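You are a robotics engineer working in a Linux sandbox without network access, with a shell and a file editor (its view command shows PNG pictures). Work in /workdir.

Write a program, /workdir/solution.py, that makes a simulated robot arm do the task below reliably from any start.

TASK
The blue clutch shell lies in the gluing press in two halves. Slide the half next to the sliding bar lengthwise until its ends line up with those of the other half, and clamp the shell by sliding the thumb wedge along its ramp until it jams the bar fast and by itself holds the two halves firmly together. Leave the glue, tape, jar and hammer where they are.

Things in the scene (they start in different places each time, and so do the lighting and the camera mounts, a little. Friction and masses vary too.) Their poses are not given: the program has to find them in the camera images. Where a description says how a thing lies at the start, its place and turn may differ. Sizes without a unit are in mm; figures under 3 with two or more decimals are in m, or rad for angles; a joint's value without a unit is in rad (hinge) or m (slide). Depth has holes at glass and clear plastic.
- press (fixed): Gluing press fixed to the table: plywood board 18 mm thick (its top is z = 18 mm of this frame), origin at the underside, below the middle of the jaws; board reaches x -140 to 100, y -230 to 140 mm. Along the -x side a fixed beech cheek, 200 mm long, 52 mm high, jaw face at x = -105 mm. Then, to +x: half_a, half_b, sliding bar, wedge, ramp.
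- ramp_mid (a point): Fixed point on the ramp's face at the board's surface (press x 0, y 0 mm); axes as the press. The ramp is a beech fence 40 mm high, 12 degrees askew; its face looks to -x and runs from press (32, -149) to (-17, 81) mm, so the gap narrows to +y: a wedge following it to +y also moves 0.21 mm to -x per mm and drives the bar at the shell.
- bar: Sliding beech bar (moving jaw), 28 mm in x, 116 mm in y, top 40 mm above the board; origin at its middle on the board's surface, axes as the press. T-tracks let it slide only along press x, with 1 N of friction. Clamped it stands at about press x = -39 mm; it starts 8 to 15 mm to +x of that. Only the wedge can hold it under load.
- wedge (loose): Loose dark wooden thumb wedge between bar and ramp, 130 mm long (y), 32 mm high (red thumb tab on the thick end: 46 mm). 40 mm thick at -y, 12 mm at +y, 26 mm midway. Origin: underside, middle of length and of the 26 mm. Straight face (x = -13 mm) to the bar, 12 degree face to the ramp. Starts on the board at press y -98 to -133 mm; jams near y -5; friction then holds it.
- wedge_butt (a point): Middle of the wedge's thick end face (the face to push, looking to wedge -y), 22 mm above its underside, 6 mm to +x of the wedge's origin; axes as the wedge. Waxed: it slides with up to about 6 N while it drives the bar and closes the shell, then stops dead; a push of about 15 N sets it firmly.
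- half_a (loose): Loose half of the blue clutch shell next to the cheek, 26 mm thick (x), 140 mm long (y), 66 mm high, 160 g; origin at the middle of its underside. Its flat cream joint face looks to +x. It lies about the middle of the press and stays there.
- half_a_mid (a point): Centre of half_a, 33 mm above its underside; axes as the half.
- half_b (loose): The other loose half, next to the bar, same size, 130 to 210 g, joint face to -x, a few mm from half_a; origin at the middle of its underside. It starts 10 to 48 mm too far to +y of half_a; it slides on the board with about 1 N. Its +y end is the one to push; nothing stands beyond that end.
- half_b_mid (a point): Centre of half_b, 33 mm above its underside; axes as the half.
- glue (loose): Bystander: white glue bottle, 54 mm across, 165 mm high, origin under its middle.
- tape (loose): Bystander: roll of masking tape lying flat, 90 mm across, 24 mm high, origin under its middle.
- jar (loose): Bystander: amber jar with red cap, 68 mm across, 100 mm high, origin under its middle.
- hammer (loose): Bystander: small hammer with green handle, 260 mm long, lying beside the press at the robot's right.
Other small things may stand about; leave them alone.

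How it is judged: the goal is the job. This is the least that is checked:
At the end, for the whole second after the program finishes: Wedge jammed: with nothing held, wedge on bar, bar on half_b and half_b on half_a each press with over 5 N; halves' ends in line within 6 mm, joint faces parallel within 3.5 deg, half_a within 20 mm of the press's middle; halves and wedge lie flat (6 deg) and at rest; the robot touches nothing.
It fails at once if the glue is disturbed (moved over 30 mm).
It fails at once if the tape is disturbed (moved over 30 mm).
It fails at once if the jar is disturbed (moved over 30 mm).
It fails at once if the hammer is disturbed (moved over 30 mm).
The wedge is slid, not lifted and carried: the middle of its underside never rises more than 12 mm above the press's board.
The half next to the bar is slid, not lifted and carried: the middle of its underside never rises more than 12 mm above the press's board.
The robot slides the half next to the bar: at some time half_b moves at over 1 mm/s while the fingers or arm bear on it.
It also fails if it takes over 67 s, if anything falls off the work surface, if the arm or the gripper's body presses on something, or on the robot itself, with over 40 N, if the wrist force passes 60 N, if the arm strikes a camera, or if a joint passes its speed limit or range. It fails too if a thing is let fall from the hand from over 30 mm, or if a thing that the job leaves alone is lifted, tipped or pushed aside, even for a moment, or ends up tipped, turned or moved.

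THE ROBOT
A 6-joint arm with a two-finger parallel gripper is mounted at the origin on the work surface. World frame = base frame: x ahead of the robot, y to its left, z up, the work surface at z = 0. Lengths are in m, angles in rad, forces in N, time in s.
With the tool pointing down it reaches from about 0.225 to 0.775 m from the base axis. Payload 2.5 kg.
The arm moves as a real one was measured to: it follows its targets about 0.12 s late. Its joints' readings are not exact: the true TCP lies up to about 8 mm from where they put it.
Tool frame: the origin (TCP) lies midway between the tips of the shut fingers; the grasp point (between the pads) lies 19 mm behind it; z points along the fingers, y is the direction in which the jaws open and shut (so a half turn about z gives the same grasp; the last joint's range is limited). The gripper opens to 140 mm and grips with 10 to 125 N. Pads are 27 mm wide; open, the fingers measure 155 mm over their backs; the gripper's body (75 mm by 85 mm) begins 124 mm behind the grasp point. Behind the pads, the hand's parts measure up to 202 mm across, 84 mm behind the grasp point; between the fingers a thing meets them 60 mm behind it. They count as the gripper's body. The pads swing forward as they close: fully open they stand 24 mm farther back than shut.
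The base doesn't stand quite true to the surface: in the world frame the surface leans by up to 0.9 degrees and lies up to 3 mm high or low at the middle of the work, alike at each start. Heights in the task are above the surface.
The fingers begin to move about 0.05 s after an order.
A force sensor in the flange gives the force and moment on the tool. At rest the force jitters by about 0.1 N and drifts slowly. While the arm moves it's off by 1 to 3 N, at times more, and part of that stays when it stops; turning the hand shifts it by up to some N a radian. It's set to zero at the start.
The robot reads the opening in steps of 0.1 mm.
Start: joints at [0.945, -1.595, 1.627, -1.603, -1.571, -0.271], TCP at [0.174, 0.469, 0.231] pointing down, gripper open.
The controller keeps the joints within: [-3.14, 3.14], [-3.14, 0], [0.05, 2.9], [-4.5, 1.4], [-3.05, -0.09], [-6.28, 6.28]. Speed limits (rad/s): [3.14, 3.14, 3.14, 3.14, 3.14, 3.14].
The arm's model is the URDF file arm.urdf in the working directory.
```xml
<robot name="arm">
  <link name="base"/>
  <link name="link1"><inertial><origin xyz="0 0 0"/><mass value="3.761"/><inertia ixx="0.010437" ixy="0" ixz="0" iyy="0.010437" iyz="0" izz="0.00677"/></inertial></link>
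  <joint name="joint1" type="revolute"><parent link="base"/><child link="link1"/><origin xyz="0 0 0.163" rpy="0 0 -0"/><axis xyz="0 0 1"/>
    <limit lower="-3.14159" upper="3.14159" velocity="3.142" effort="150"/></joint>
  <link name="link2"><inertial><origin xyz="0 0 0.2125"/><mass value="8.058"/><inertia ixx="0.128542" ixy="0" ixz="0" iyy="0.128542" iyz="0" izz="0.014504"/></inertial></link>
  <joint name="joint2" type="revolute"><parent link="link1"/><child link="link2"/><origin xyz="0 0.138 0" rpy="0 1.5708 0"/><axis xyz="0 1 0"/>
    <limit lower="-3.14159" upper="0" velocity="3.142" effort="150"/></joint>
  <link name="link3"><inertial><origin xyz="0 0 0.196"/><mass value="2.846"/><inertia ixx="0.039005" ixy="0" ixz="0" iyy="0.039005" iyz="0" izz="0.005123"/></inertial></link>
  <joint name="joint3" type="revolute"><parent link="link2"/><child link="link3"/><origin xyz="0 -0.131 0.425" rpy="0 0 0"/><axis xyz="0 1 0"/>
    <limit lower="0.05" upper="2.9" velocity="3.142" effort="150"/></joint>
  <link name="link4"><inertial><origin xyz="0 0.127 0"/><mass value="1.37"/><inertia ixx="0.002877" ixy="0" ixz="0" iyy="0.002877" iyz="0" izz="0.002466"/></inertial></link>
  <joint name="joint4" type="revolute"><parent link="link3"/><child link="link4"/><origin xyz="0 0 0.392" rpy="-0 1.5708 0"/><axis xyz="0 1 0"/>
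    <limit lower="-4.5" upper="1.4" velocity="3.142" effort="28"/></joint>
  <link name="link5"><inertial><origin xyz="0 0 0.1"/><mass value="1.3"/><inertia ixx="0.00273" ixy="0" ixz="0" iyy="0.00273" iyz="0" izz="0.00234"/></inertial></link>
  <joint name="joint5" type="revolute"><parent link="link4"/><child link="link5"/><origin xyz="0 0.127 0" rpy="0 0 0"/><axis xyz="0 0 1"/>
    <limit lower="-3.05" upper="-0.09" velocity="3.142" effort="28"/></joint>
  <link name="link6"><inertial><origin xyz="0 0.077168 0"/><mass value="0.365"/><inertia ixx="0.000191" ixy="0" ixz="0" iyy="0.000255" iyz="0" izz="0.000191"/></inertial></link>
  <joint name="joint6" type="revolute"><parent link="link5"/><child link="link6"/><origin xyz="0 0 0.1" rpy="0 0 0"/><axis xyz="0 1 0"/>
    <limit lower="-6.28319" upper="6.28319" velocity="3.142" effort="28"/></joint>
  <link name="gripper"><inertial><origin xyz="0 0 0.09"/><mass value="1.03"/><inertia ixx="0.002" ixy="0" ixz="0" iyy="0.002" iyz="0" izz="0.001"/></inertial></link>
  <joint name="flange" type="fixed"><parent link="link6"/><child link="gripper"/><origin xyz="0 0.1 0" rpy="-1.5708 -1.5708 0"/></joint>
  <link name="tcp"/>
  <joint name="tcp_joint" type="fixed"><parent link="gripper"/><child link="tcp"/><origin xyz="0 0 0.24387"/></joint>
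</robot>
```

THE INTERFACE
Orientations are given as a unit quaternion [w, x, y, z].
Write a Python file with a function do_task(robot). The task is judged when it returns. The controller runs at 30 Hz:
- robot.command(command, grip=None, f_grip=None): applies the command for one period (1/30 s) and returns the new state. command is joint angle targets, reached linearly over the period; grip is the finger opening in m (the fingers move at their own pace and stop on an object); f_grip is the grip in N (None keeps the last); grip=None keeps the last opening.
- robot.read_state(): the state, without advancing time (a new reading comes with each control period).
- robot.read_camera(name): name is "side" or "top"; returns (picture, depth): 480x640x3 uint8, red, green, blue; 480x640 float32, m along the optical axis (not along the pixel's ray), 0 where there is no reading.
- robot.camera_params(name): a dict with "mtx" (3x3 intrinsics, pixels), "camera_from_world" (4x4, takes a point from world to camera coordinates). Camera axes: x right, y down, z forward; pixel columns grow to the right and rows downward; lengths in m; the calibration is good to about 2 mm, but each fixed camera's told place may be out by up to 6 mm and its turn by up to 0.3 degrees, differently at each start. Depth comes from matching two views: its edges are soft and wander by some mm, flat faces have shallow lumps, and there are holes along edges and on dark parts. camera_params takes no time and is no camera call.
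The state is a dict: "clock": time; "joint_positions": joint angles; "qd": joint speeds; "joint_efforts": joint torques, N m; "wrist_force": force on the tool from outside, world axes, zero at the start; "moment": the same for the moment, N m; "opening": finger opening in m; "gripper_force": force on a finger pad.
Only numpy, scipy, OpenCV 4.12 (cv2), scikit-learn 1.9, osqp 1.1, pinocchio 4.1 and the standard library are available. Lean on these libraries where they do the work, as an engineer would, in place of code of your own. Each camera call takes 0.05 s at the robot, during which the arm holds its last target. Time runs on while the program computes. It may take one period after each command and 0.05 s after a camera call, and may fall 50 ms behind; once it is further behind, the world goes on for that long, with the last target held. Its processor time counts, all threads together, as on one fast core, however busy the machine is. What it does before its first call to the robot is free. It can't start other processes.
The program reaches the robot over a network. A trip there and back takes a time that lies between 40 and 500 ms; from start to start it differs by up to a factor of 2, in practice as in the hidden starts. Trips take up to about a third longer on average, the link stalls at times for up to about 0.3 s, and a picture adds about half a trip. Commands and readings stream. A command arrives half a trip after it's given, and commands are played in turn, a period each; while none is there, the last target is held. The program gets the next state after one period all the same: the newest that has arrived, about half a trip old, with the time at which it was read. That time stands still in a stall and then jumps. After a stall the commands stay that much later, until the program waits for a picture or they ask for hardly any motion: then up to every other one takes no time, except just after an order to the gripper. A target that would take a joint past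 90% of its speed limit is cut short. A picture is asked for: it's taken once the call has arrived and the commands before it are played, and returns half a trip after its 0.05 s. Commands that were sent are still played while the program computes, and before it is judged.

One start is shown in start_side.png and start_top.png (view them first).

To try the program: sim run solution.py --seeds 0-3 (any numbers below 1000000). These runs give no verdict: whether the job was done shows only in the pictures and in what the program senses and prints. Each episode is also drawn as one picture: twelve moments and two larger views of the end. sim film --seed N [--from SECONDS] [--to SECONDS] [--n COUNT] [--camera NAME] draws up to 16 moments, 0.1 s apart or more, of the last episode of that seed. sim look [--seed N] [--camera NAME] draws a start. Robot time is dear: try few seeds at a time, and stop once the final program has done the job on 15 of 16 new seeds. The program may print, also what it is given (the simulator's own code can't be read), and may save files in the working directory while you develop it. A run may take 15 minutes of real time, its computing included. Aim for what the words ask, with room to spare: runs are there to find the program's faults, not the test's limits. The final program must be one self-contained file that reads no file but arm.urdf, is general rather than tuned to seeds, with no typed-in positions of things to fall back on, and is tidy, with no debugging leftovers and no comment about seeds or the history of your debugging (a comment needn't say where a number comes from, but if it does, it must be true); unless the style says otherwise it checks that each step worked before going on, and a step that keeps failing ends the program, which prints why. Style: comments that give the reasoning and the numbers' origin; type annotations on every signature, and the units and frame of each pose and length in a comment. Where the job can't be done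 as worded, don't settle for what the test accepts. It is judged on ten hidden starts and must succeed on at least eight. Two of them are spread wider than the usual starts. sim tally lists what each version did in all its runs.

View /workdir/start_side.png

View /workdir/start_top.png

```bash
cd /workdir; ls -la; sim --help; sim run --help; sim look --help; sim film --help; nproc; python -c "import matplotlib; print('mpl')"
```

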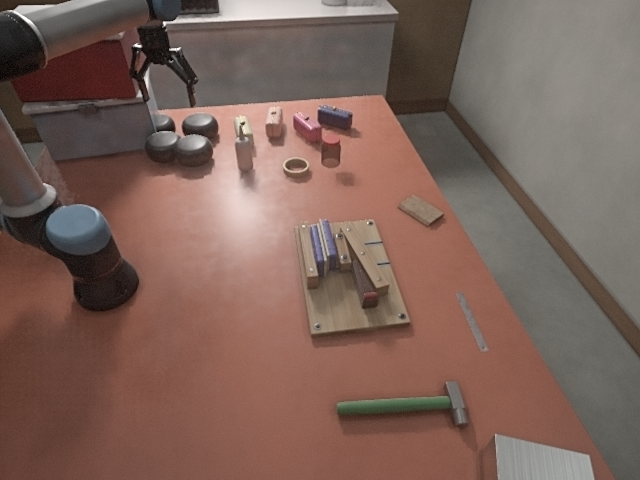

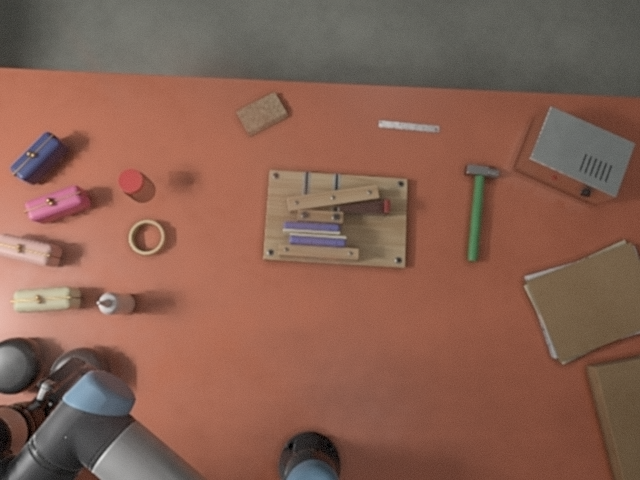

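```text
total 792
drwxr-xr-x  3 agent agent   4096 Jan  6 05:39 .
drwxr-xr-x 23 root  root    4096 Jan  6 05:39 ..
-rw-r--r--  1 agent agent   2854 Jan  1  1970 arm.urdf
drwxr-xr-x  2 agent agent   4096 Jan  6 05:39 pics
-rw-r--r--  1 agent agent 383200 Jan  1  1970 start_side.png
-rw-r--r--  1 agent agent 406888 Jan  1  1970 start_top.png
usage: sim [-h] {run,look,film,tally} ...

positional arguments:
  {run,look,film,tally}

options:
  -h, --help            show this help message and exit
usage: sim run [-h] [--seeds SEEDS] [--film] program

positional arguments:
  program

options:
  -h, --help     show this help message and exit
  --seeds SEEDS
  --film
usage: sim look [-h] [--seed SEED] [--camera CAMERA]

options:
  -h, --help       show this help message and exit
  --seed SEED
  --camera CAMERA
usage: sim film [-h] [--seed SEED] [--from START] [--to STOP] [--n N]
                [--camera CAMERA]

options:
  -h, --help       show this help message and exit
  --seed SEED
  --from START
  --to STOP
  --n N
  --camera CAMERA
4
Traceback (most recent call last):
  File "<string>", line 1, in <module>
    import matplotlib; print('mpl')
    ^^^^^^^^^^^^^^^^^
ModuleNotFoundError: No module named 'matplotlib'
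```

```bash
cd /workdir; mkdir -p data; cat > grab.py <<'E'
import numpy as np, pickle, os
def do_task(robot):
    d={}
    for n in ("top","side"):
        d[n+"_p"]=robot.camera_params(n)
        d[n]=[]
        for i in range(2):
            d[n].append(robot.read_camera(n)); print(n,robot.read_state()["clock"])
    print(robot.read_state()); print(d["top_p"],d["side_p"])
    k=int(abs(d["top_p"]["camera_from_world"][0][3])*1e9)%100000
    print("key",k)
    pickle.dump(d,open(f"/workdir/data/s{k}.pkl","wb"))
E
sim run grab.py --seeds 0-5; ls data pics; sim tally
```

```text
seed 0: ran (1.99 s)
  peaks (forces smoothed over 0.04 s; joint_speed as a share of its limit): {'wrist_N': 0.02, 'joint_speed': 0.0}
  printed:
    top 0.1333
    top 0.3083
    side 0.475
    side 0.65
    {'clock': 0.65, 'joint_positions': array([ 0.9447  , -1.5945  ,  1.6272  , -1.6035  , -1.5708  , -0.271308]), 'qd': array([ 0.00030569,  0.00120805, -0.00084085, -0.001801  ,  0.00092759,
            0.0011221 ]), 'joint_efforts': array([ 2.71357346e-01, -2.29890699e+01, -2.37284908e+01, -2.61497959e+00,
            1.32428033e-02,  1.04374142e-03]), 'wrist_force': array([-0.03519388,  0.0032377 ,  0.16938194]), 'moment': array([ 0.00469531, -0.00028575, -0.00281324]), 'gripper_force': 0.0, 'opening': 0.139997}
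    {'mtx': array([[464.86007773,   0.        , 310.60902246],
           [  0.        , 464.86007773, 240.37441936],
           [  0.        ,   0.        ,   1.        ]]), 'camera_from_world': array([[-0.00727593, -0.99995834, -0.00551208,  0.02722169],
           [-0.98086482,  0.00820924, -0.19451689,  0.56470058],
           [ 0.19455404,  0.00399131, -0.98088368,  1.09338354],
           [ 0.        ,  0.        ,  0.        ,  1.        ]])} {'mtx': array([[423.69543132,   0.        , 321.7783657 ],
           [  0.        , 423.69543132, 235.86309587],
           [  0.        ,   0.        ,   1.        ]]), 'camera_from_world': array([[ 0.98369888, -0.17930491,  0.0136474 , -0.55184767],
           [-0.11588414, -0.69013198, -0.71434496,  0.1262901 ],
           [ 0.13750407,  0.70111882, -0.69966065,  1.08557646],
           [ 0.        ,  0.        ,  0.        ,  1.        ]])}
    key 21686
seed 1: ran (1.84 s)
  peaks (forces smoothed over 0.04 s; joint_speed as a share of its limit): {'wrist_N': 0.02, 'joint_speed': 0.0}
  printed:
    top 0.1083
    top 0.2417
    side 0.375
    side 0.5167
    {'clock': 0.5167, 'joint_positions': array([ 0.9447  , -1.5945  ,  1.6272  , -1.6035  , -1.5708  , -0.271296]), 'qd': array([ 0.00048255,  0.00199289,  0.00079161, -0.00098346, -0.0022248 ,
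           -0.00096827]), 'joint_efforts': array([ 2.73229527e-01, -2.30085535e+01, -2.36842530e+01, -2.62188567e+00,
            4.06092475e-03,  3.13419503e-02]), 'wrist_force': array([-0.42733609,  0.11200472, -0.10847742]), 'moment': array([0.00526713, 0.00652287, 0.00464104]), 'gripper_force': 0.0, 'opening': 0.139997}
    {'mtx': array([[464.86007773,   0.        , 310.60902246],
           [  0.        , 464.86007773, 240.37441936],
           [  0.        ,   0.        ,   1.        ]]), 'camera_from_world': array([[-0.01973326, -0.99973328, -0.01199887,  0.0494622 ],
           [-0.97904292,  0.02175515, -0.20248869,  0.55994312],
           [ 0.20269572,  0.00775164, -0.97921109,  1.11259765],
           [ 0.        ,  0.        ,  0.        ,  1.        ]])} {'mtx': array([[423.69543132,   0.        , 321.7783657 ],
           [  0.        , 423.69543132, 235.86309587],
           [  0.        ,   0.        ,   1.        ]]), 'camera_from_world': array([[ 0.97900096, -0.20349574, -0.01210774, -0.54291885],
           [-0.15246912, -0.69150423, -0.70609849,  0.15309399],
           [ 0.13531548,  0.69311716, -0.70801012,  1.08793781],
           [ 0.        ,  0.        ,  0.        ,  1.        ]])}
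    key 62199
seed 2: ran (1.77 s)
  peaks (forces smoothed over 0.04 s; joint_speed as a share of its limit): {'wrist_N': 0.02, 'joint_speed': 0.0}
  printed:
    top 0.0917
    top 0.2083
    side 0.3333
    side 0.45
    {'clock': 0.45, 'joint_positions': array([ 0.9447  , -1.5945  ,  1.6272  , -1.603512, -1.5708  , -0.271296]), 'qd': array([ 1.26903564e-03,  3.95283473e-05,  1.45221508e-03, -1.06492944e-03,
           -1.99232693e-03, -1.11181754e-04]), 'joint_efforts': array([ 2.67633920e-01, -2.29900761e+01, -2.37037016e+01, -2.61894452e+00,
           -2.85647463e-03,  5.31235406e-03]), 'wrist_force': array([ 0.10269163,  0.22210663, -0.09616309]), 'moment': array([ 0.00476742,  0.00393547, -0.00787727]), 'gripper_force': 0.0, 'opening': 0.139997}
    {'mtx': array([[464.86007773,   0.        , 310.60902246],
           [  0.        , 464.86007773, 240.37441936],
           [  0.        ,   0.        ,   1.        ]]), 'camera_from_world': array([[ 0.01413388, -0.99968406,  0.02078516,  0.01568064],
           [-0.98006106, -0.01797076, -0.19788221,  0.56841802],
           [ 0.19819322, -0.01757388, -0.98000541,  1.11920647],
           [ 0.        ,  0.        ,  0.        ,  1.        ]])} {'mtx': array([[423.69543132,   0.        , 321.7783657 ],
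           [  0.        , 423.69543132, 235.86309587],
           [  0.        ,   0.        ,   1.        ]]), 'camera_from_world': array([[ 0.97987992, -0.19873303,  0.01845306, -0.56210397],
           [-0.13137906, -0.71184534, -0.68993895,  0.13215208],
           [ 0.15024938,  0.67363298, -0.72363231,  1.09447216],
           [ 0.        ,  0.        ,  0.        ,  1.        ]])}
    key 80636
seed 3: ran (1.79 s)
  peaks (forces smoothed over 0.04 s; joint_speed as a share of its limit): {'wrist_N': 0.02, 'joint_speed': 0.0}
  printed:
    top 0.1
    top 0.2167
    side 0.3417
    side 0.4667
    {'clock': 0.4667, 'joint_positions': array([ 0.9447  , -1.5945  ,  1.6272  , -1.6035  , -1.5708  , -0.271308]), 'qd': array([-0.00109745,  0.00078777, -0.00090174, -0.00180067, -0.00236431,
           -0.00230434]), 'joint_efforts': array([ 2.76498630e-01, -2.29877968e+01, -2.37207773e+01, -2.60750290e+00,
            2.84905527e-02, -1.32863321e-02]), 'wrist_force': array([ 0.24720817,  0.13222293, -0.01160455]), 'moment': array([0.00116375, 0.00043235, 0.00871927]), 'gripper_force': 0.0, 'opening': 0.139997}
    {'mtx': array([[464.86007773,   0.        , 310.60902246],
           [  0.        , 464.86007773, 240.37441936],
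           [  0.        ,   0.        ,   1.        ]]), 'camera_from_world': array([[ 0.0232344 , -0.99963898, -0.01349308,  0.03698238],
           [-0.98546141, -0.02062855, -0.16864245,  0.54763727],
           [ 0.16830322,  0.01721522, -0.98558493,  1.13337967],
           [ 0.        ,  0.        ,  0.        ,  1.        ]])} {'mtx': array([[423.69543132,   0.        , 321.7783657 ],
           [  0.        , 423.69543132, 235.86309587],
           [  0.        ,   0.        ,   1.        ]]), 'camera_from_world': array([[ 0.98108906, -0.19285615,  0.01645472, -0.53900128],
           [-0.12502618, -0.69632829, -0.70674986,  0.13324591],
           [ 0.14775895,  0.69132728, -0.70727214,  1.0673584 ],
           [ 0.        ,  0.        ,  0.        ,  1.        ]])}
    key 82375
seed 4: ran (1.82 s)
  peaks (forces smoothed over 0.04 s; joint_speed as a share of its limit): {'wrist_N': 0.02, 'joint_speed': 0.0}
  printed:
    top 0.1083
    top 0.2417
    side 0.375
    side 0.5
    {'clock': 0.5, 'joint_positions': array([ 0.9447  , -1.5945  ,  1.6272  , -1.6035  , -1.5708  , -0.271296]), 'qd': array([ 0.00103998, -0.00187751, -0.00111011,  0.0013464 , -0.00163479,
            0.00175134]), 'joint_efforts': array([ 2.81554196e-01, -2.30103718e+01, -2.37179546e+01, -2.63708511e+00,
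            2.37836944e-02,  9.35676153e-03]), 'wrist_force': array([0.0794624 , 0.05153641, 0.36782421]), 'moment': array([ 0.0014904 ,  0.00562002, -0.00891011]), 'gripper_force': 0.0, 'opening': 0.139997}
    {'mtx': array([[464.86007773,   0.        , 310.60902246],
           [  0.        , 464.86007773, 240.37441936],
           [  0.        ,   0.        ,   1.        ]]), 'camera_from_world': array([[ 0.0119388 , -0.99972044, -0.02040828,  0.03626295],
           [-0.97892447, -0.00752429, -0.20408396,  0.56424171],
           [ 0.20387335,  0.02241468, -0.97874064,  1.11455033],
           [ 0.        ,  0.        ,  0.        ,  1.        ]])} {'mtx': array([[423.69543132,   0.        , 321.7783657 ],
           [  0.        , 423.69543132, 235.86309587],
           [  0.        ,   0.        ,   1.        ]]), 'camera_from_world': array([[ 0.99127257, -0.13154345,  0.00866117, -0.53050854],
           [-0.08714749, -0.70317968, -0.70565123,  0.10963775],
           [ 0.09891415,  0.69873791, -0.7085064 ,  1.13524976],
           [ 0.        ,  0.        ,  0.        ,  1.        ]])}
    key 62951
seed 5: ran (2.01 s)
  peaks (forces smoothed over 0.04 s; joint_speed as a share of its limit): {'wrist_N': 0.02, 'joint_speed': 0.0}
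  printed:
    top 0.1333
    top 0.3083
    side 0.4833
    side 0.6667
    {'clock': 0.6667, 'joint_positions': array([ 0.9447  , -1.5945  ,  1.6272  , -1.6035  , -1.5708  , -0.271296]), 'qd': array([-0.00084527, -0.00038335,  0.00196961,  0.00094228,  0.00174523,
           -0.0009008 ]), 'joint_efforts': array([ 2.75609175e-01, -2.30083477e+01, -2.37090937e+01, -2.63743620e+00,
           -2.38009602e-02,  1.28229466e-02]), 'wrist_force': array([ 0.07276625, -0.30473067, -0.04193073]), 'moment': array([-0.00398793,  0.00197071,  0.00321526]), 'gripper_force': 0.0, 'opening': 0.139997}
    {'mtx': array([[464.86007773,   0.        , 310.60902246],
           [  0.        , 464.86007773, 240.37441936],
           [  0.        ,   0.        ,   1.        ]]), 'camera_from_world': array([[-0.01615471, -0.99982747,  0.0091687 ,  0.03497949],
           [-0.98155569,  0.01411112, -0.19065491,  0.55474823],
           [ 0.19049263, -0.01207957, -0.9816143 ,  1.10964182],
           [ 0.        ,  0.        ,  0.        ,  1.        ]])} {'mtx': array([[423.69543132,   0.        , 321.7783657 ],
           [  0.        , 423.69543132, 235.86309587],
           [  0.        ,   0.        ,   1.        ]]), 'camera_from_world': array([[ 0.9773129 , -0.21155229, -0.01025322, -0.53397514],
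           [-0.15510125, -0.68187929, -0.71483161,  0.16791835],
           [ 0.1442328 ,  0.70020444, -0.69922145,  1.09049662],
           [ 0.        ,  0.        ,  0.        ,  1.        ]])}
    key 79492
6 run
data:
s21686.pkl
s62199.pkl
s62951.pkl
s79492.pkl
s80636.pkl
s82375.pkl

pics:
version 1, grab.py: 6 runs, on seeds 0-5; peak wrist force 0 N, highest fall 0 mm, largest shift of a thing to be left alone 0 mm
The program as it stands hasn't run.
```

```bash
cd /workdir; cd data; mv s21686.pkl 0.pkl; mv s62199.pkl 1.pkl; mv s80636.pkl 2.pkl; mv s82375.pkl 3.pkl; mv s62951.pkl 4.pkl; mv s79492.pkl 5.pkl; cd ..
cat > v1.py <<'E'
import pickle,numpy as np,cv2
def cloud(d,p):
    K=p['mtx'];T=np.linalg.inv(p['camera_from_world'])
    v,u=np.mgrid[:480,:640]
    P=np.stack([(u-K[0,2])/K[0,0]*d,(v-K[1,2])/K[1,1]*d,d],-1)
    return P@T[:3,:3].T+T[:3,3]
for cam,(x0,y0) in (('top',(225,140)),('side',(250,195))):
  rows=[]
  for s in range(3):
    D=pickle.load(open(f'data/{s}.pkl','rb'))
    im,d=D[cam][0];P=cloud(d,D[cam+'_p'])
    print(np.std((d-D[cam][1][1])[(d>0)&(D[cam][1][1]>0)][100000:150000]))
    h=cv2.applyColorMap(np.clip((P[...,2]+.01)/.11*255,0,255).astype('uint8'),cv2.COLORMAP_TURBO);h[d==0]=0
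    rows.append(np.hstack([cv2.resize(a[y0:y0+150,x0:x0+210],None,fx=4,fy=4,interpolation=i) for a,i in((im[...,::-1],cv2.INTER_CUBIC),(h,0))]))
  cv2.imwrite(f'pics/{cam}.png',np.vstack(rows))
E
python v1.py
```

View /workdir/pics/top.png

View /workdir/pics/side.png

```text
0.0040115695
0.0040654093
0.004074301
0.0076123676
0.005602058
0.008346045
```

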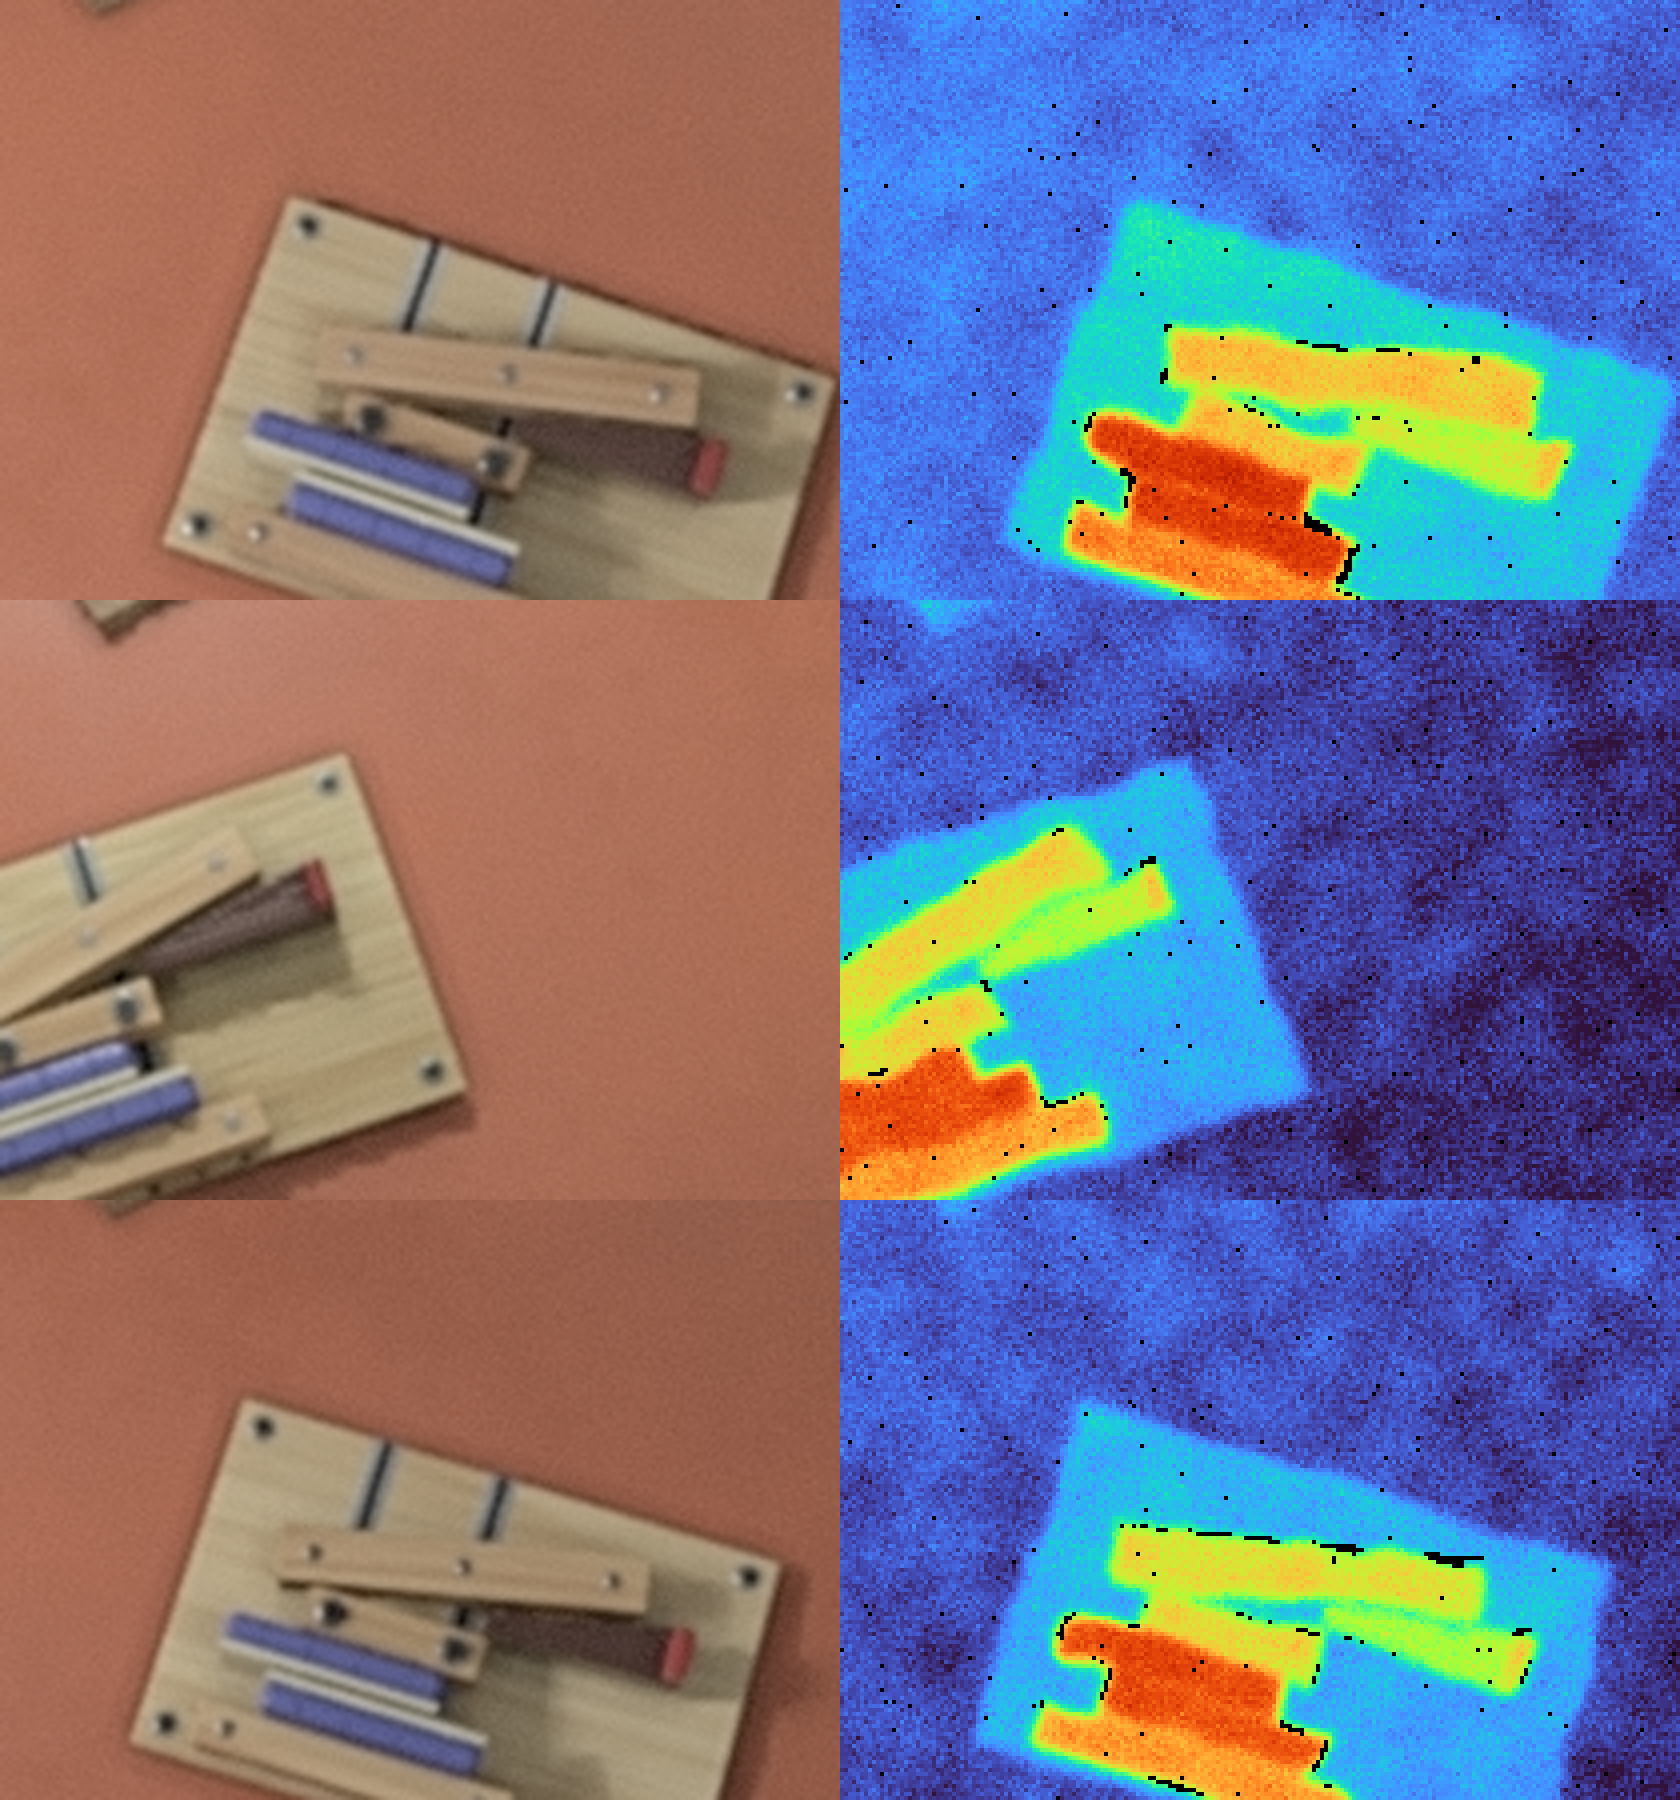

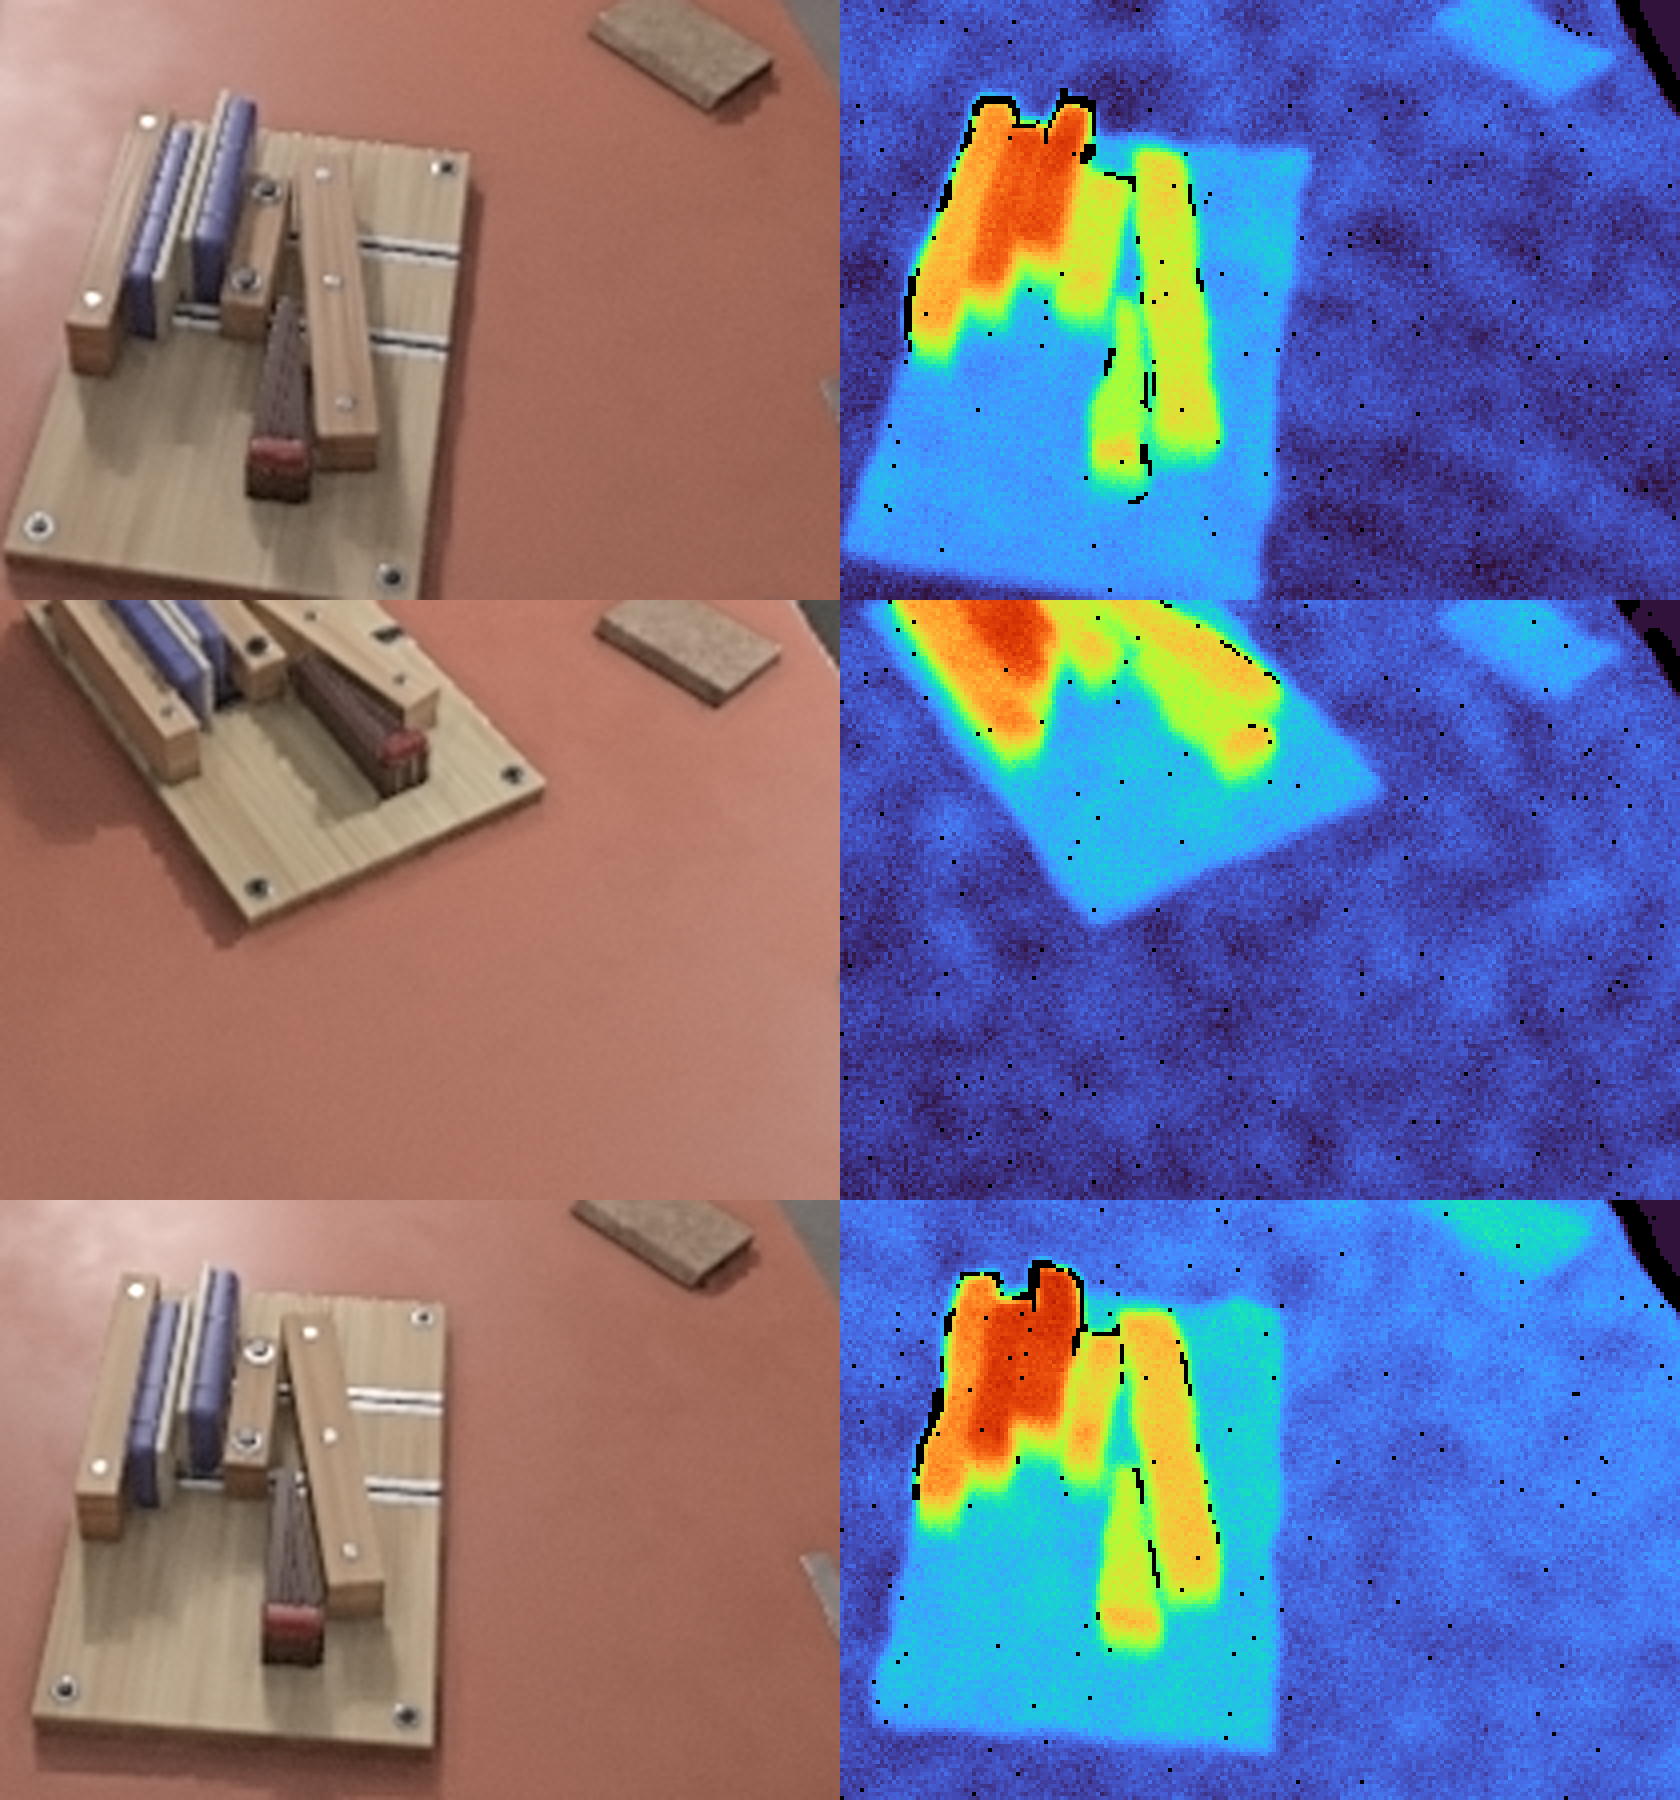

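```bash
cd /workdir; cat > head.py <<'E'
"""Line up the halves of a clutch shell in a gluing press and clamp them with the wedge.

The top camera gives the layout. Its told pose and the arm's readings can together be out
by more than the clearances in the press, so the shut fingers first feel for the board and
the fixed cheek. They then push half_b into line, checked by camera, and drive the wedge
along the ramp until the force says that it has jammed.

Units are m, rad, N and s throughout. Frames:
  world  the robot's base frame;
  press  the task's press frame: x across the jaws, y along them, z up from the table.
A pose is a pin.SE3 that takes points from the thing's frame to the world.
"""
from collections import deque
from dataclasses import dataclass
from typing import Any

import cv2
import numpy as np
import pinocchio as pin
from scipy import ndimage, optimize

# Sizes from the task's description (m, press frame).
BOARD_X = (-0.140, 0.100)
BOARD_Y = (-0.230, 0.140)
BOARD_TOP = 0.018
CHEEK_FACE_X = -0.105
CHEEK_END_Y = 0.100
CHEEK_TOP = BOARD_TOP + 0.052
RAMP_Y = (-0.149, 0.081)
RAMP_SLOPE = float(np.tan(np.radians(12.0)))  # the ramp's face is x = -RAMP_SLOPE * y
RAMP_TOP = BOARD_TOP + 0.040
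HALF_LENGTH = 0.140
HALF_THICKNESS = 0.026
HALF_TOP = BOARD_TOP + 0.066
WEDGE_LENGTH = 0.130
WEDGE_JAM_Y = -0.005
BUTT_WIDTH = 0.040
TAB_TOP = BOARD_TOP + 0.046

# Sizes that the description leaves out, read off the top camera's pictures (m).
FENCE_WIDTH = 0.030  # of the cheek and, roughly, of the ramp
TAB_LENGTH = 0.016  # of the red tab along the wedge
RIM_WIDTH = 0.006  # of the cream rim along each half's joint face


class StepFailed(Exception):
    """A step did not work and the job cannot go on; the message says why."""


def transform(pose: pin.SE3, points: np.ndarray) -> np.ndarray:
    """Apply a pose to points of shape (..., 3), in m."""
    return points @ pose.rotation.T + pose.translation


def planar_pose(x: float, y: float, yaw: float) -> pin.SE3:
    """A shift by x, y (m) and a turn by yaw (rad) within the parent frame's xy plane."""
    return pin.SE3(pin.rpy.rpyToMatrix(0.0, 0.0, yaw), np.array([x, y, 0.0]))


E
cat > vision.py <<'E'
# ---------------------------------------------------------------------------- vision


class View:
    """One picture from the top camera, with its calibration."""

    def __init__(self, robot: Any) -> None:
        picture, self.depth = robot.read_camera("top")  # depth in m along the optical axis
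        params = robot.camera_params("top")
        self.intrinsics = np.asarray(params["mtx"])  # pixels
        self.camera = pin.SE3(np.asarray(params["camera_from_world"])).inverse()  # world, m
        self.picture = picture.astype(np.float32)

    def cloud(self) -> np.ndarray:
        """The pixels that have a depth, as points (n, 3) in the world frame, m."""
        rows, cols = np.nonzero(self.depth)
        rays = np.column_stack([cols, rows, np.ones(len(rows))]) @ np.linalg.inv(self.intrinsics).T
        return transform(self.camera, rays * self.depth[rows, cols, None])

    def colours(self, frame: pin.SE3, points: np.ndarray) -> np.ndarray:
        """RGB seen at a grid of points (rows, cols, 3), given in m in the frame posed `frame`."""
        rays = transform(self.camera.inverse() * frame, points) @ self.intrinsics.T
        pixels = (rays[..., :2] / rays[..., 2:]).astype(np.float32)
        return cv2.remap(self.picture, pixels, None, cv2.INTER_LINEAR)


def plane_grid(xs: np.ndarray, ys: np.ndarray, z: float) -> np.ndarray:
    """Points (len(xs), len(ys), 3) of a level grid, in m in the caller's frame."""
    x, y = np.meshgrid(xs, ys, indexing="ij")
    return np.stack([x, y, np.full_like(x, z)], axis=-1)


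def chromaticity(rgb: np.ndarray) -> np.ndarray:
    """Each channel's share of the brightness, which shadows and lighting hardly change."""
    return rgb / (rgb.sum(axis=-1, keepdims=True) + 1.0)


def fit_level(points: np.ndarray) -> pin.SE3:
    """The tilt and lift (m) that put the xy plane of the points' frame through the points."""
    design = np.column_stack([points[:, :2], np.ones(len(points))])
    # The scale is the depth noise, about 3 mm; low things on the plane count as outliers.
    a, b, c = optimize.least_squares(lambda p: design @ p - points[:, 2], np.zeros(3),
                                     loss="cauchy", f_scale=0.003).x
    tilt = pin.Quaternion.FromTwoVectors(np.array([0.0, 0.0, 1.0]), np.array([-a, -b, 1.0]))
    return pin.SE3(tilt.matrix(), np.array([0.0, 0.0, c]))


def press_relief(points: np.ndarray) -> np.ndarray:
    """Rough height (m) of the press with the shell in it, at points in m in the press frame."""
    x, y = points[..., 0], points[..., 1]
    jaw_x, ramp_x = x - CHEEK_FACE_X, x + RAMP_SLOPE * y
    shell = (jaw_x > 0) & (jaw_x < 2 * HALF_THICKNESS) & (abs(y) < HALF_LENGTH / 2)
    cheek = (jaw_x > -FENCE_WIDTH) & (jaw_x <= 0) & (abs(y) < CHEEK_END_Y)
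    ramp = (ramp_x > 0) & (ramp_x < FENCE_WIDTH) & (y > RAMP_Y[0]) & (y < RAMP_Y[1])
    board = (x > BOARD_X[0]) & (x < BOARD_X[1]) & (y > BOARD_Y[0]) & (y < BOARD_Y[1])
    return np.select([shell, cheek, ramp, board], [HALF_TOP, CHEEK_TOP, RAMP_TOP, BOARD_TOP])


def match_relief(points: np.ndarray) -> pin.SE3:
    """Coarse pose of the press in the table's frame, from a cloud in that frame (m)."""
    cell, reach, radius = 0.005, 0.9, 0.27  # m: grid step, area searched, template's half size
    xs, ys = np.arange(0.0, reach + radius, cell), np.arange(-reach, reach, cell)
    bins = [np.append(v, v[-1] + cell) - cell / 2 for v in (xs, ys)]
    count = np.histogram2d(*points[:, :2].T, bins)[0]
    total = np.histogram2d(*points[:, :2].T, bins, weights=points[:, 2].clip(0, HALF_TOP))[0]
    heights = (total / np.maximum(count, 1)).astype(np.float32)
    span = np.arange(-radius, radius, cell)
    grid = plane_grid(span, span, 0.0)
    matches = []
    for yaw in np.radians(np.arange(-90, 91, 3)):  # the cheek is on the robot's side
        relief = press_relief(transform(planar_pose(0, 0, -yaw), grid)).astype(np.float32)
        # Only the board and a narrow strip of table count, so that neighbours do not.
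        mask = ndimage.binary_dilation(relief > 0, iterations=4).astype(np.float32)
        error = cv2.matchTemplate(heights, relief, cv2.TM_SQDIFF, mask=mask) / mask.sum()
        i, j = np.unravel_index(error.argmin(), error.shape)
        matches.append((error[i, j], xs[i] + radius, ys[j] + radius, yaw))
    return planar_pose(*min(matches)[1:])


def fit_outline(view: View, press: pin.SE3) -> pin.SE3:
    """Refine the press's pose (world, m) on the board's colour edges; depth edges wander."""
    across = np.arange(-0.016, 0.016, 0.0005)  # m: covers the coarse match's error
    found, sides = [], []
    for axis, (limits, extent) in enumerate([(BOARD_X, BOARD_Y), (BOARD_Y, BOARD_X)]):
        along = np.arange(extent[0] + 0.03, extent[1] - 0.03, 0.005)  # skips the corner bolts
        for limit in limits:
            grid = plane_grid(limit + across, along, BOARD_TOP)[..., [axis, 1 - axis, 2]]
            change = ndimage.gaussian_filter(chromaticity(view.colours(press, grid)),
                                             (4, 1, 0), order=(1, 0, 0))
            found.append(grid[np.linalg.norm(change, axis=-1).argmax(axis=0), range(len(along))])
            sides.append((axis, limit))

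    def misfit(step: np.ndarray) -> np.ndarray:
        """Distances (m) of the edge points from the outline, moved by step (m, m, rad)."""
        back = planar_pose(*step).inverse()
        return np.concatenate([transform(back, points)[:, axis] - limit
                               for points, (axis, limit) in zip(found, sides)])

    fit = optimize.least_squares(misfit, np.zeros(3), loss="soft_l1", f_scale=0.001)
    if np.mean(abs(fit.fun) < 0.004) < 0.6:
        raise StepFailed("nothing in the top picture has the outline of the press")
    return press * planar_pose(*fit.x)


def find_press(view: View) -> pin.SE3:
    """Pose of the press (world, m) as the top camera has it, calibration error included."""
    cloud = view.cloud()
    table = fit_level(cloud[abs(cloud[:, 2]) < 0.03][::50])
    press = table * match_relief(transform(table.inverse(), cloud))
    # The loose parts' heights are known above the board, so the board sets the level.
    local = transform(press.inverse(), cloud)
    bare = (press_relief(local) == BOARD_TOP) & (abs(local[:, 2] - BOARD_TOP) < 0.01)
    if bare.sum() < 1000:  # the bare board covers several thousand pixels
        raise StepFailed("the press's board is not in the top picture")
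    press.translation += [0.0, 0.0, np.median(local[bare, 2]) - BOARD_TOP]
    return fit_outline(view, fit_outline(view, press))


def half_peak_span(positions: np.ndarray, profile: np.ndarray) -> np.ndarray:
    """First and last of the positions (m) at which a profile passes half of its plateau."""
    plateau = np.median(profile[profile > profile.max() / 2])
    return positions[np.flatnonzero(profile > plateau / 2)[[0, -1]]]


def largest_patches(mask: np.ndarray, count: int, least: int, name: str) -> list[np.ndarray]:
    """Masks of the `count` largest connected patches, each of at least `least` cells."""
    labels, _ = ndimage.label(mask)
    sizes = np.bincount(labels.ravel())[1:]
    if np.count_nonzero(sizes >= least) < count:
        raise StepFailed(f"cannot see {name}")
    return [labels == 1 + index for index in np.argsort(sizes)[-count:]]


def find_halves(view: View, press: pin.SE3) -> tuple[np.ndarray, np.ndarray]:
    """Middles (x, y) of half_a and half_b, in m in the press frame; `press` as seen."""
    cell = 0.0005  # m
    ys = np.arange(-0.12, 0.16, cell)
    grid = plane_grid(np.arange(CHEEK_FACE_X - 0.01, -0.025, cell), ys, HALF_TOP)
    rgb = view.colours(press, grid)
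    share = chromaticity(rgb)
    # Everything else in the press is redder than it is blue. A blue top covers some 10000 cells.
    stripes = largest_patches(share[..., 2] - share[..., 0] > 0.05, 2, 5000, "both blue halves")
    stripes.sort(key=lambda stripe: grid[stripe][:, 0].mean())
    blueness = rgb[..., 2] - rgb[..., 0]
    out = []
    for stripe in stripes:
        x = grid[stripe][:, 0].mean()
        profile = blueness[abs(grid[:, 0, 0] - x) < 0.004].mean(axis=0)
        out.append((x, *ys[np.flatnonzero(profile > 0)[[0, -1]]], stripe.sum()/1000))
    return out
E
cat > t1.py <<'E'
import pickle,time,glob
exec(open('head.py').read()+open('vision.py').read())
np.set_printoptions(precision=1,suppress=True,linewidth=150)
class R:
    def __init__(s,D,i): s.D=D;s.i=i
    def read_camera(s,n): return s.D[n][s.i]
    def camera_params(s,n): return s.D[n+'_p']
ims=[]
for s in range(6):
    D=pickle.load(open(f'data/{s}.pkl','rb'))
    for i in range(2):
        t=time.process_time();v=View(R(D,i));P=find_press(v);t=time.process_time()-t
        h=np.array(find_halves(v,P))*1000
        print(s,P.translation*1000,np.round(np.degrees(pin.rpy.matrixToRpy(P.rotation)),2).tolist(),round(t,2),h.ravel(),h[:,2]-h[:,1],h[1,1:3]-h[0,1:3],(P.inverse()*v.camera).translation*1000)
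    im=v.colours(P,plane_grid(np.arange(.11,-.15,-.0005),np.arange(.15,-.24,-.0005),[BOARD_TOP,TAB_TOP,TAB_TOP,CHEEK_TOP,HALF_TOP,HALF_TOP][s]))[...,::-1].astype('uint8').copy()
    for x in(.1,0,-.105,-.14): im[round((.11-x)*2000),::4]=(0,255,0)
    for y in(.14,.1,.07,0,-.07,-.1,-.23): im[::4,round((.15-y)*2000)]=(0,255,0)
    ims.append(im)
cv2.imwrite('pics/o.png',np.vstack([np.hstack(ims[i:i+2]) for i in(0,2,4)]))
E
OMP_NUM_THREADS=1 python t1.py
```

View /workdir/pics/o.png

```text
0 [568.1 -40.8   4. ] [0.63, -0.32, -19.67] 0.32 [  -93.8   -68.5    70.  10043.    -56.8   -35.5   105.   8865. ] [138.5 140.5] [33. 35.] [-226.9   -7.8 1179.9]
0 [568.2 -40.7   3.8] [0.62, -0.33, -19.66] 0.3 [  -93.8   -68.5    70.  10040.    -56.8   -35.5   105.   8864. ] [138.5 140.5] [33. 35.] [-226.6   -8.  1180.1]
1 [573.9 221.5  -0.5] [0.53, -0.65, 18.01] 0.29 [ -94.5  -64.5   73.  9855.   -58.4  -38.5  102.  8353. ] [137.5 140.5] [26. 29.] [-283.9  -94.9 1208.2]
1 [573.9 221.5  -0.4] [0.53, -0.65, 18.03] 0.3 [ -94.6  -64.5   73.  9864.   -58.4  -38.5  102.  8346. ] [137.5 140.5] [26. 29.] [-283.9  -94.8 1208.1]
2 [577.9 -14.1  -2.1] [0.61, -0.59, -16.48] 0.3 [ -94.3  -73.5   66.  9992.   -58.1  -42.    99.5 8401. ] [139.5 141.5] [31.5 33.5] [-237.2    1.1 1213.6]
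2 [577.8 -14.1  -2. ] [0.61, -0.55, -16.46] 0.31 [  -94.3   -73.5    66.  10032.    -58.1   -41.5    99.5  8438. ] [139.5 141. ] [32.  33.5] [-238.1    1.4 1213.4]
3 [559.7 -54.3  -1.9] [0.18, -0.52, 2.96] 0.31 [ -95.7  -69.5   70.5 9503.   -59.8  -43.5   95.  9290. ] [140.  138.5] [26.  24.5] [-196.    97.8 1213.3]
3 [559.5 -54.3  -1.7] [0.18, -0.52, 2.94] 0.28 [ -95.6  -69.5   71.  9510.   -59.7  -43.5   95.  9269. ] [140.5 138.5] [26. 24.] [-196.    97.8 1213.1]
4 [674.9  39.1  -0.6] [0.5, -0.32, -17.13] 0.28 [  -94.3   -66.5    71.5 10188.    -57.8   -32.5   106.   7784. ] [138.  138.5] [34.  34.5] [-320.9 -115.2 1210.2]
4 [674.9  39.1  -0.6] [0.51, -0.31, -17.12] 0.28 [  -94.3   -66.5    71.5 10167.    -57.8   -32.5   106.   7782. ] [138.  138.5] [34.  34.5] [-321.2 -114.9 1210.2]
5 [526.6 162.7  -0.9] [0.51, -0.47, -8.92] 0.28 [  -94.1   -72.     67.5  9694.    -56.4   -47.5   100.5 10220. ] [139.5 148. ] [24.5 33. ] [-161.9 -140.  1198.3]
5 [526.6 162.8  -0.9] [0.52, -0.47, -8.92] 0.28 [  -94.1   -72.     67.5  9703.    -56.4   -47.    100.5 10226. ] [139.5 147.5] [25. 33.] [-161.9 -139.8 1198.3]
```

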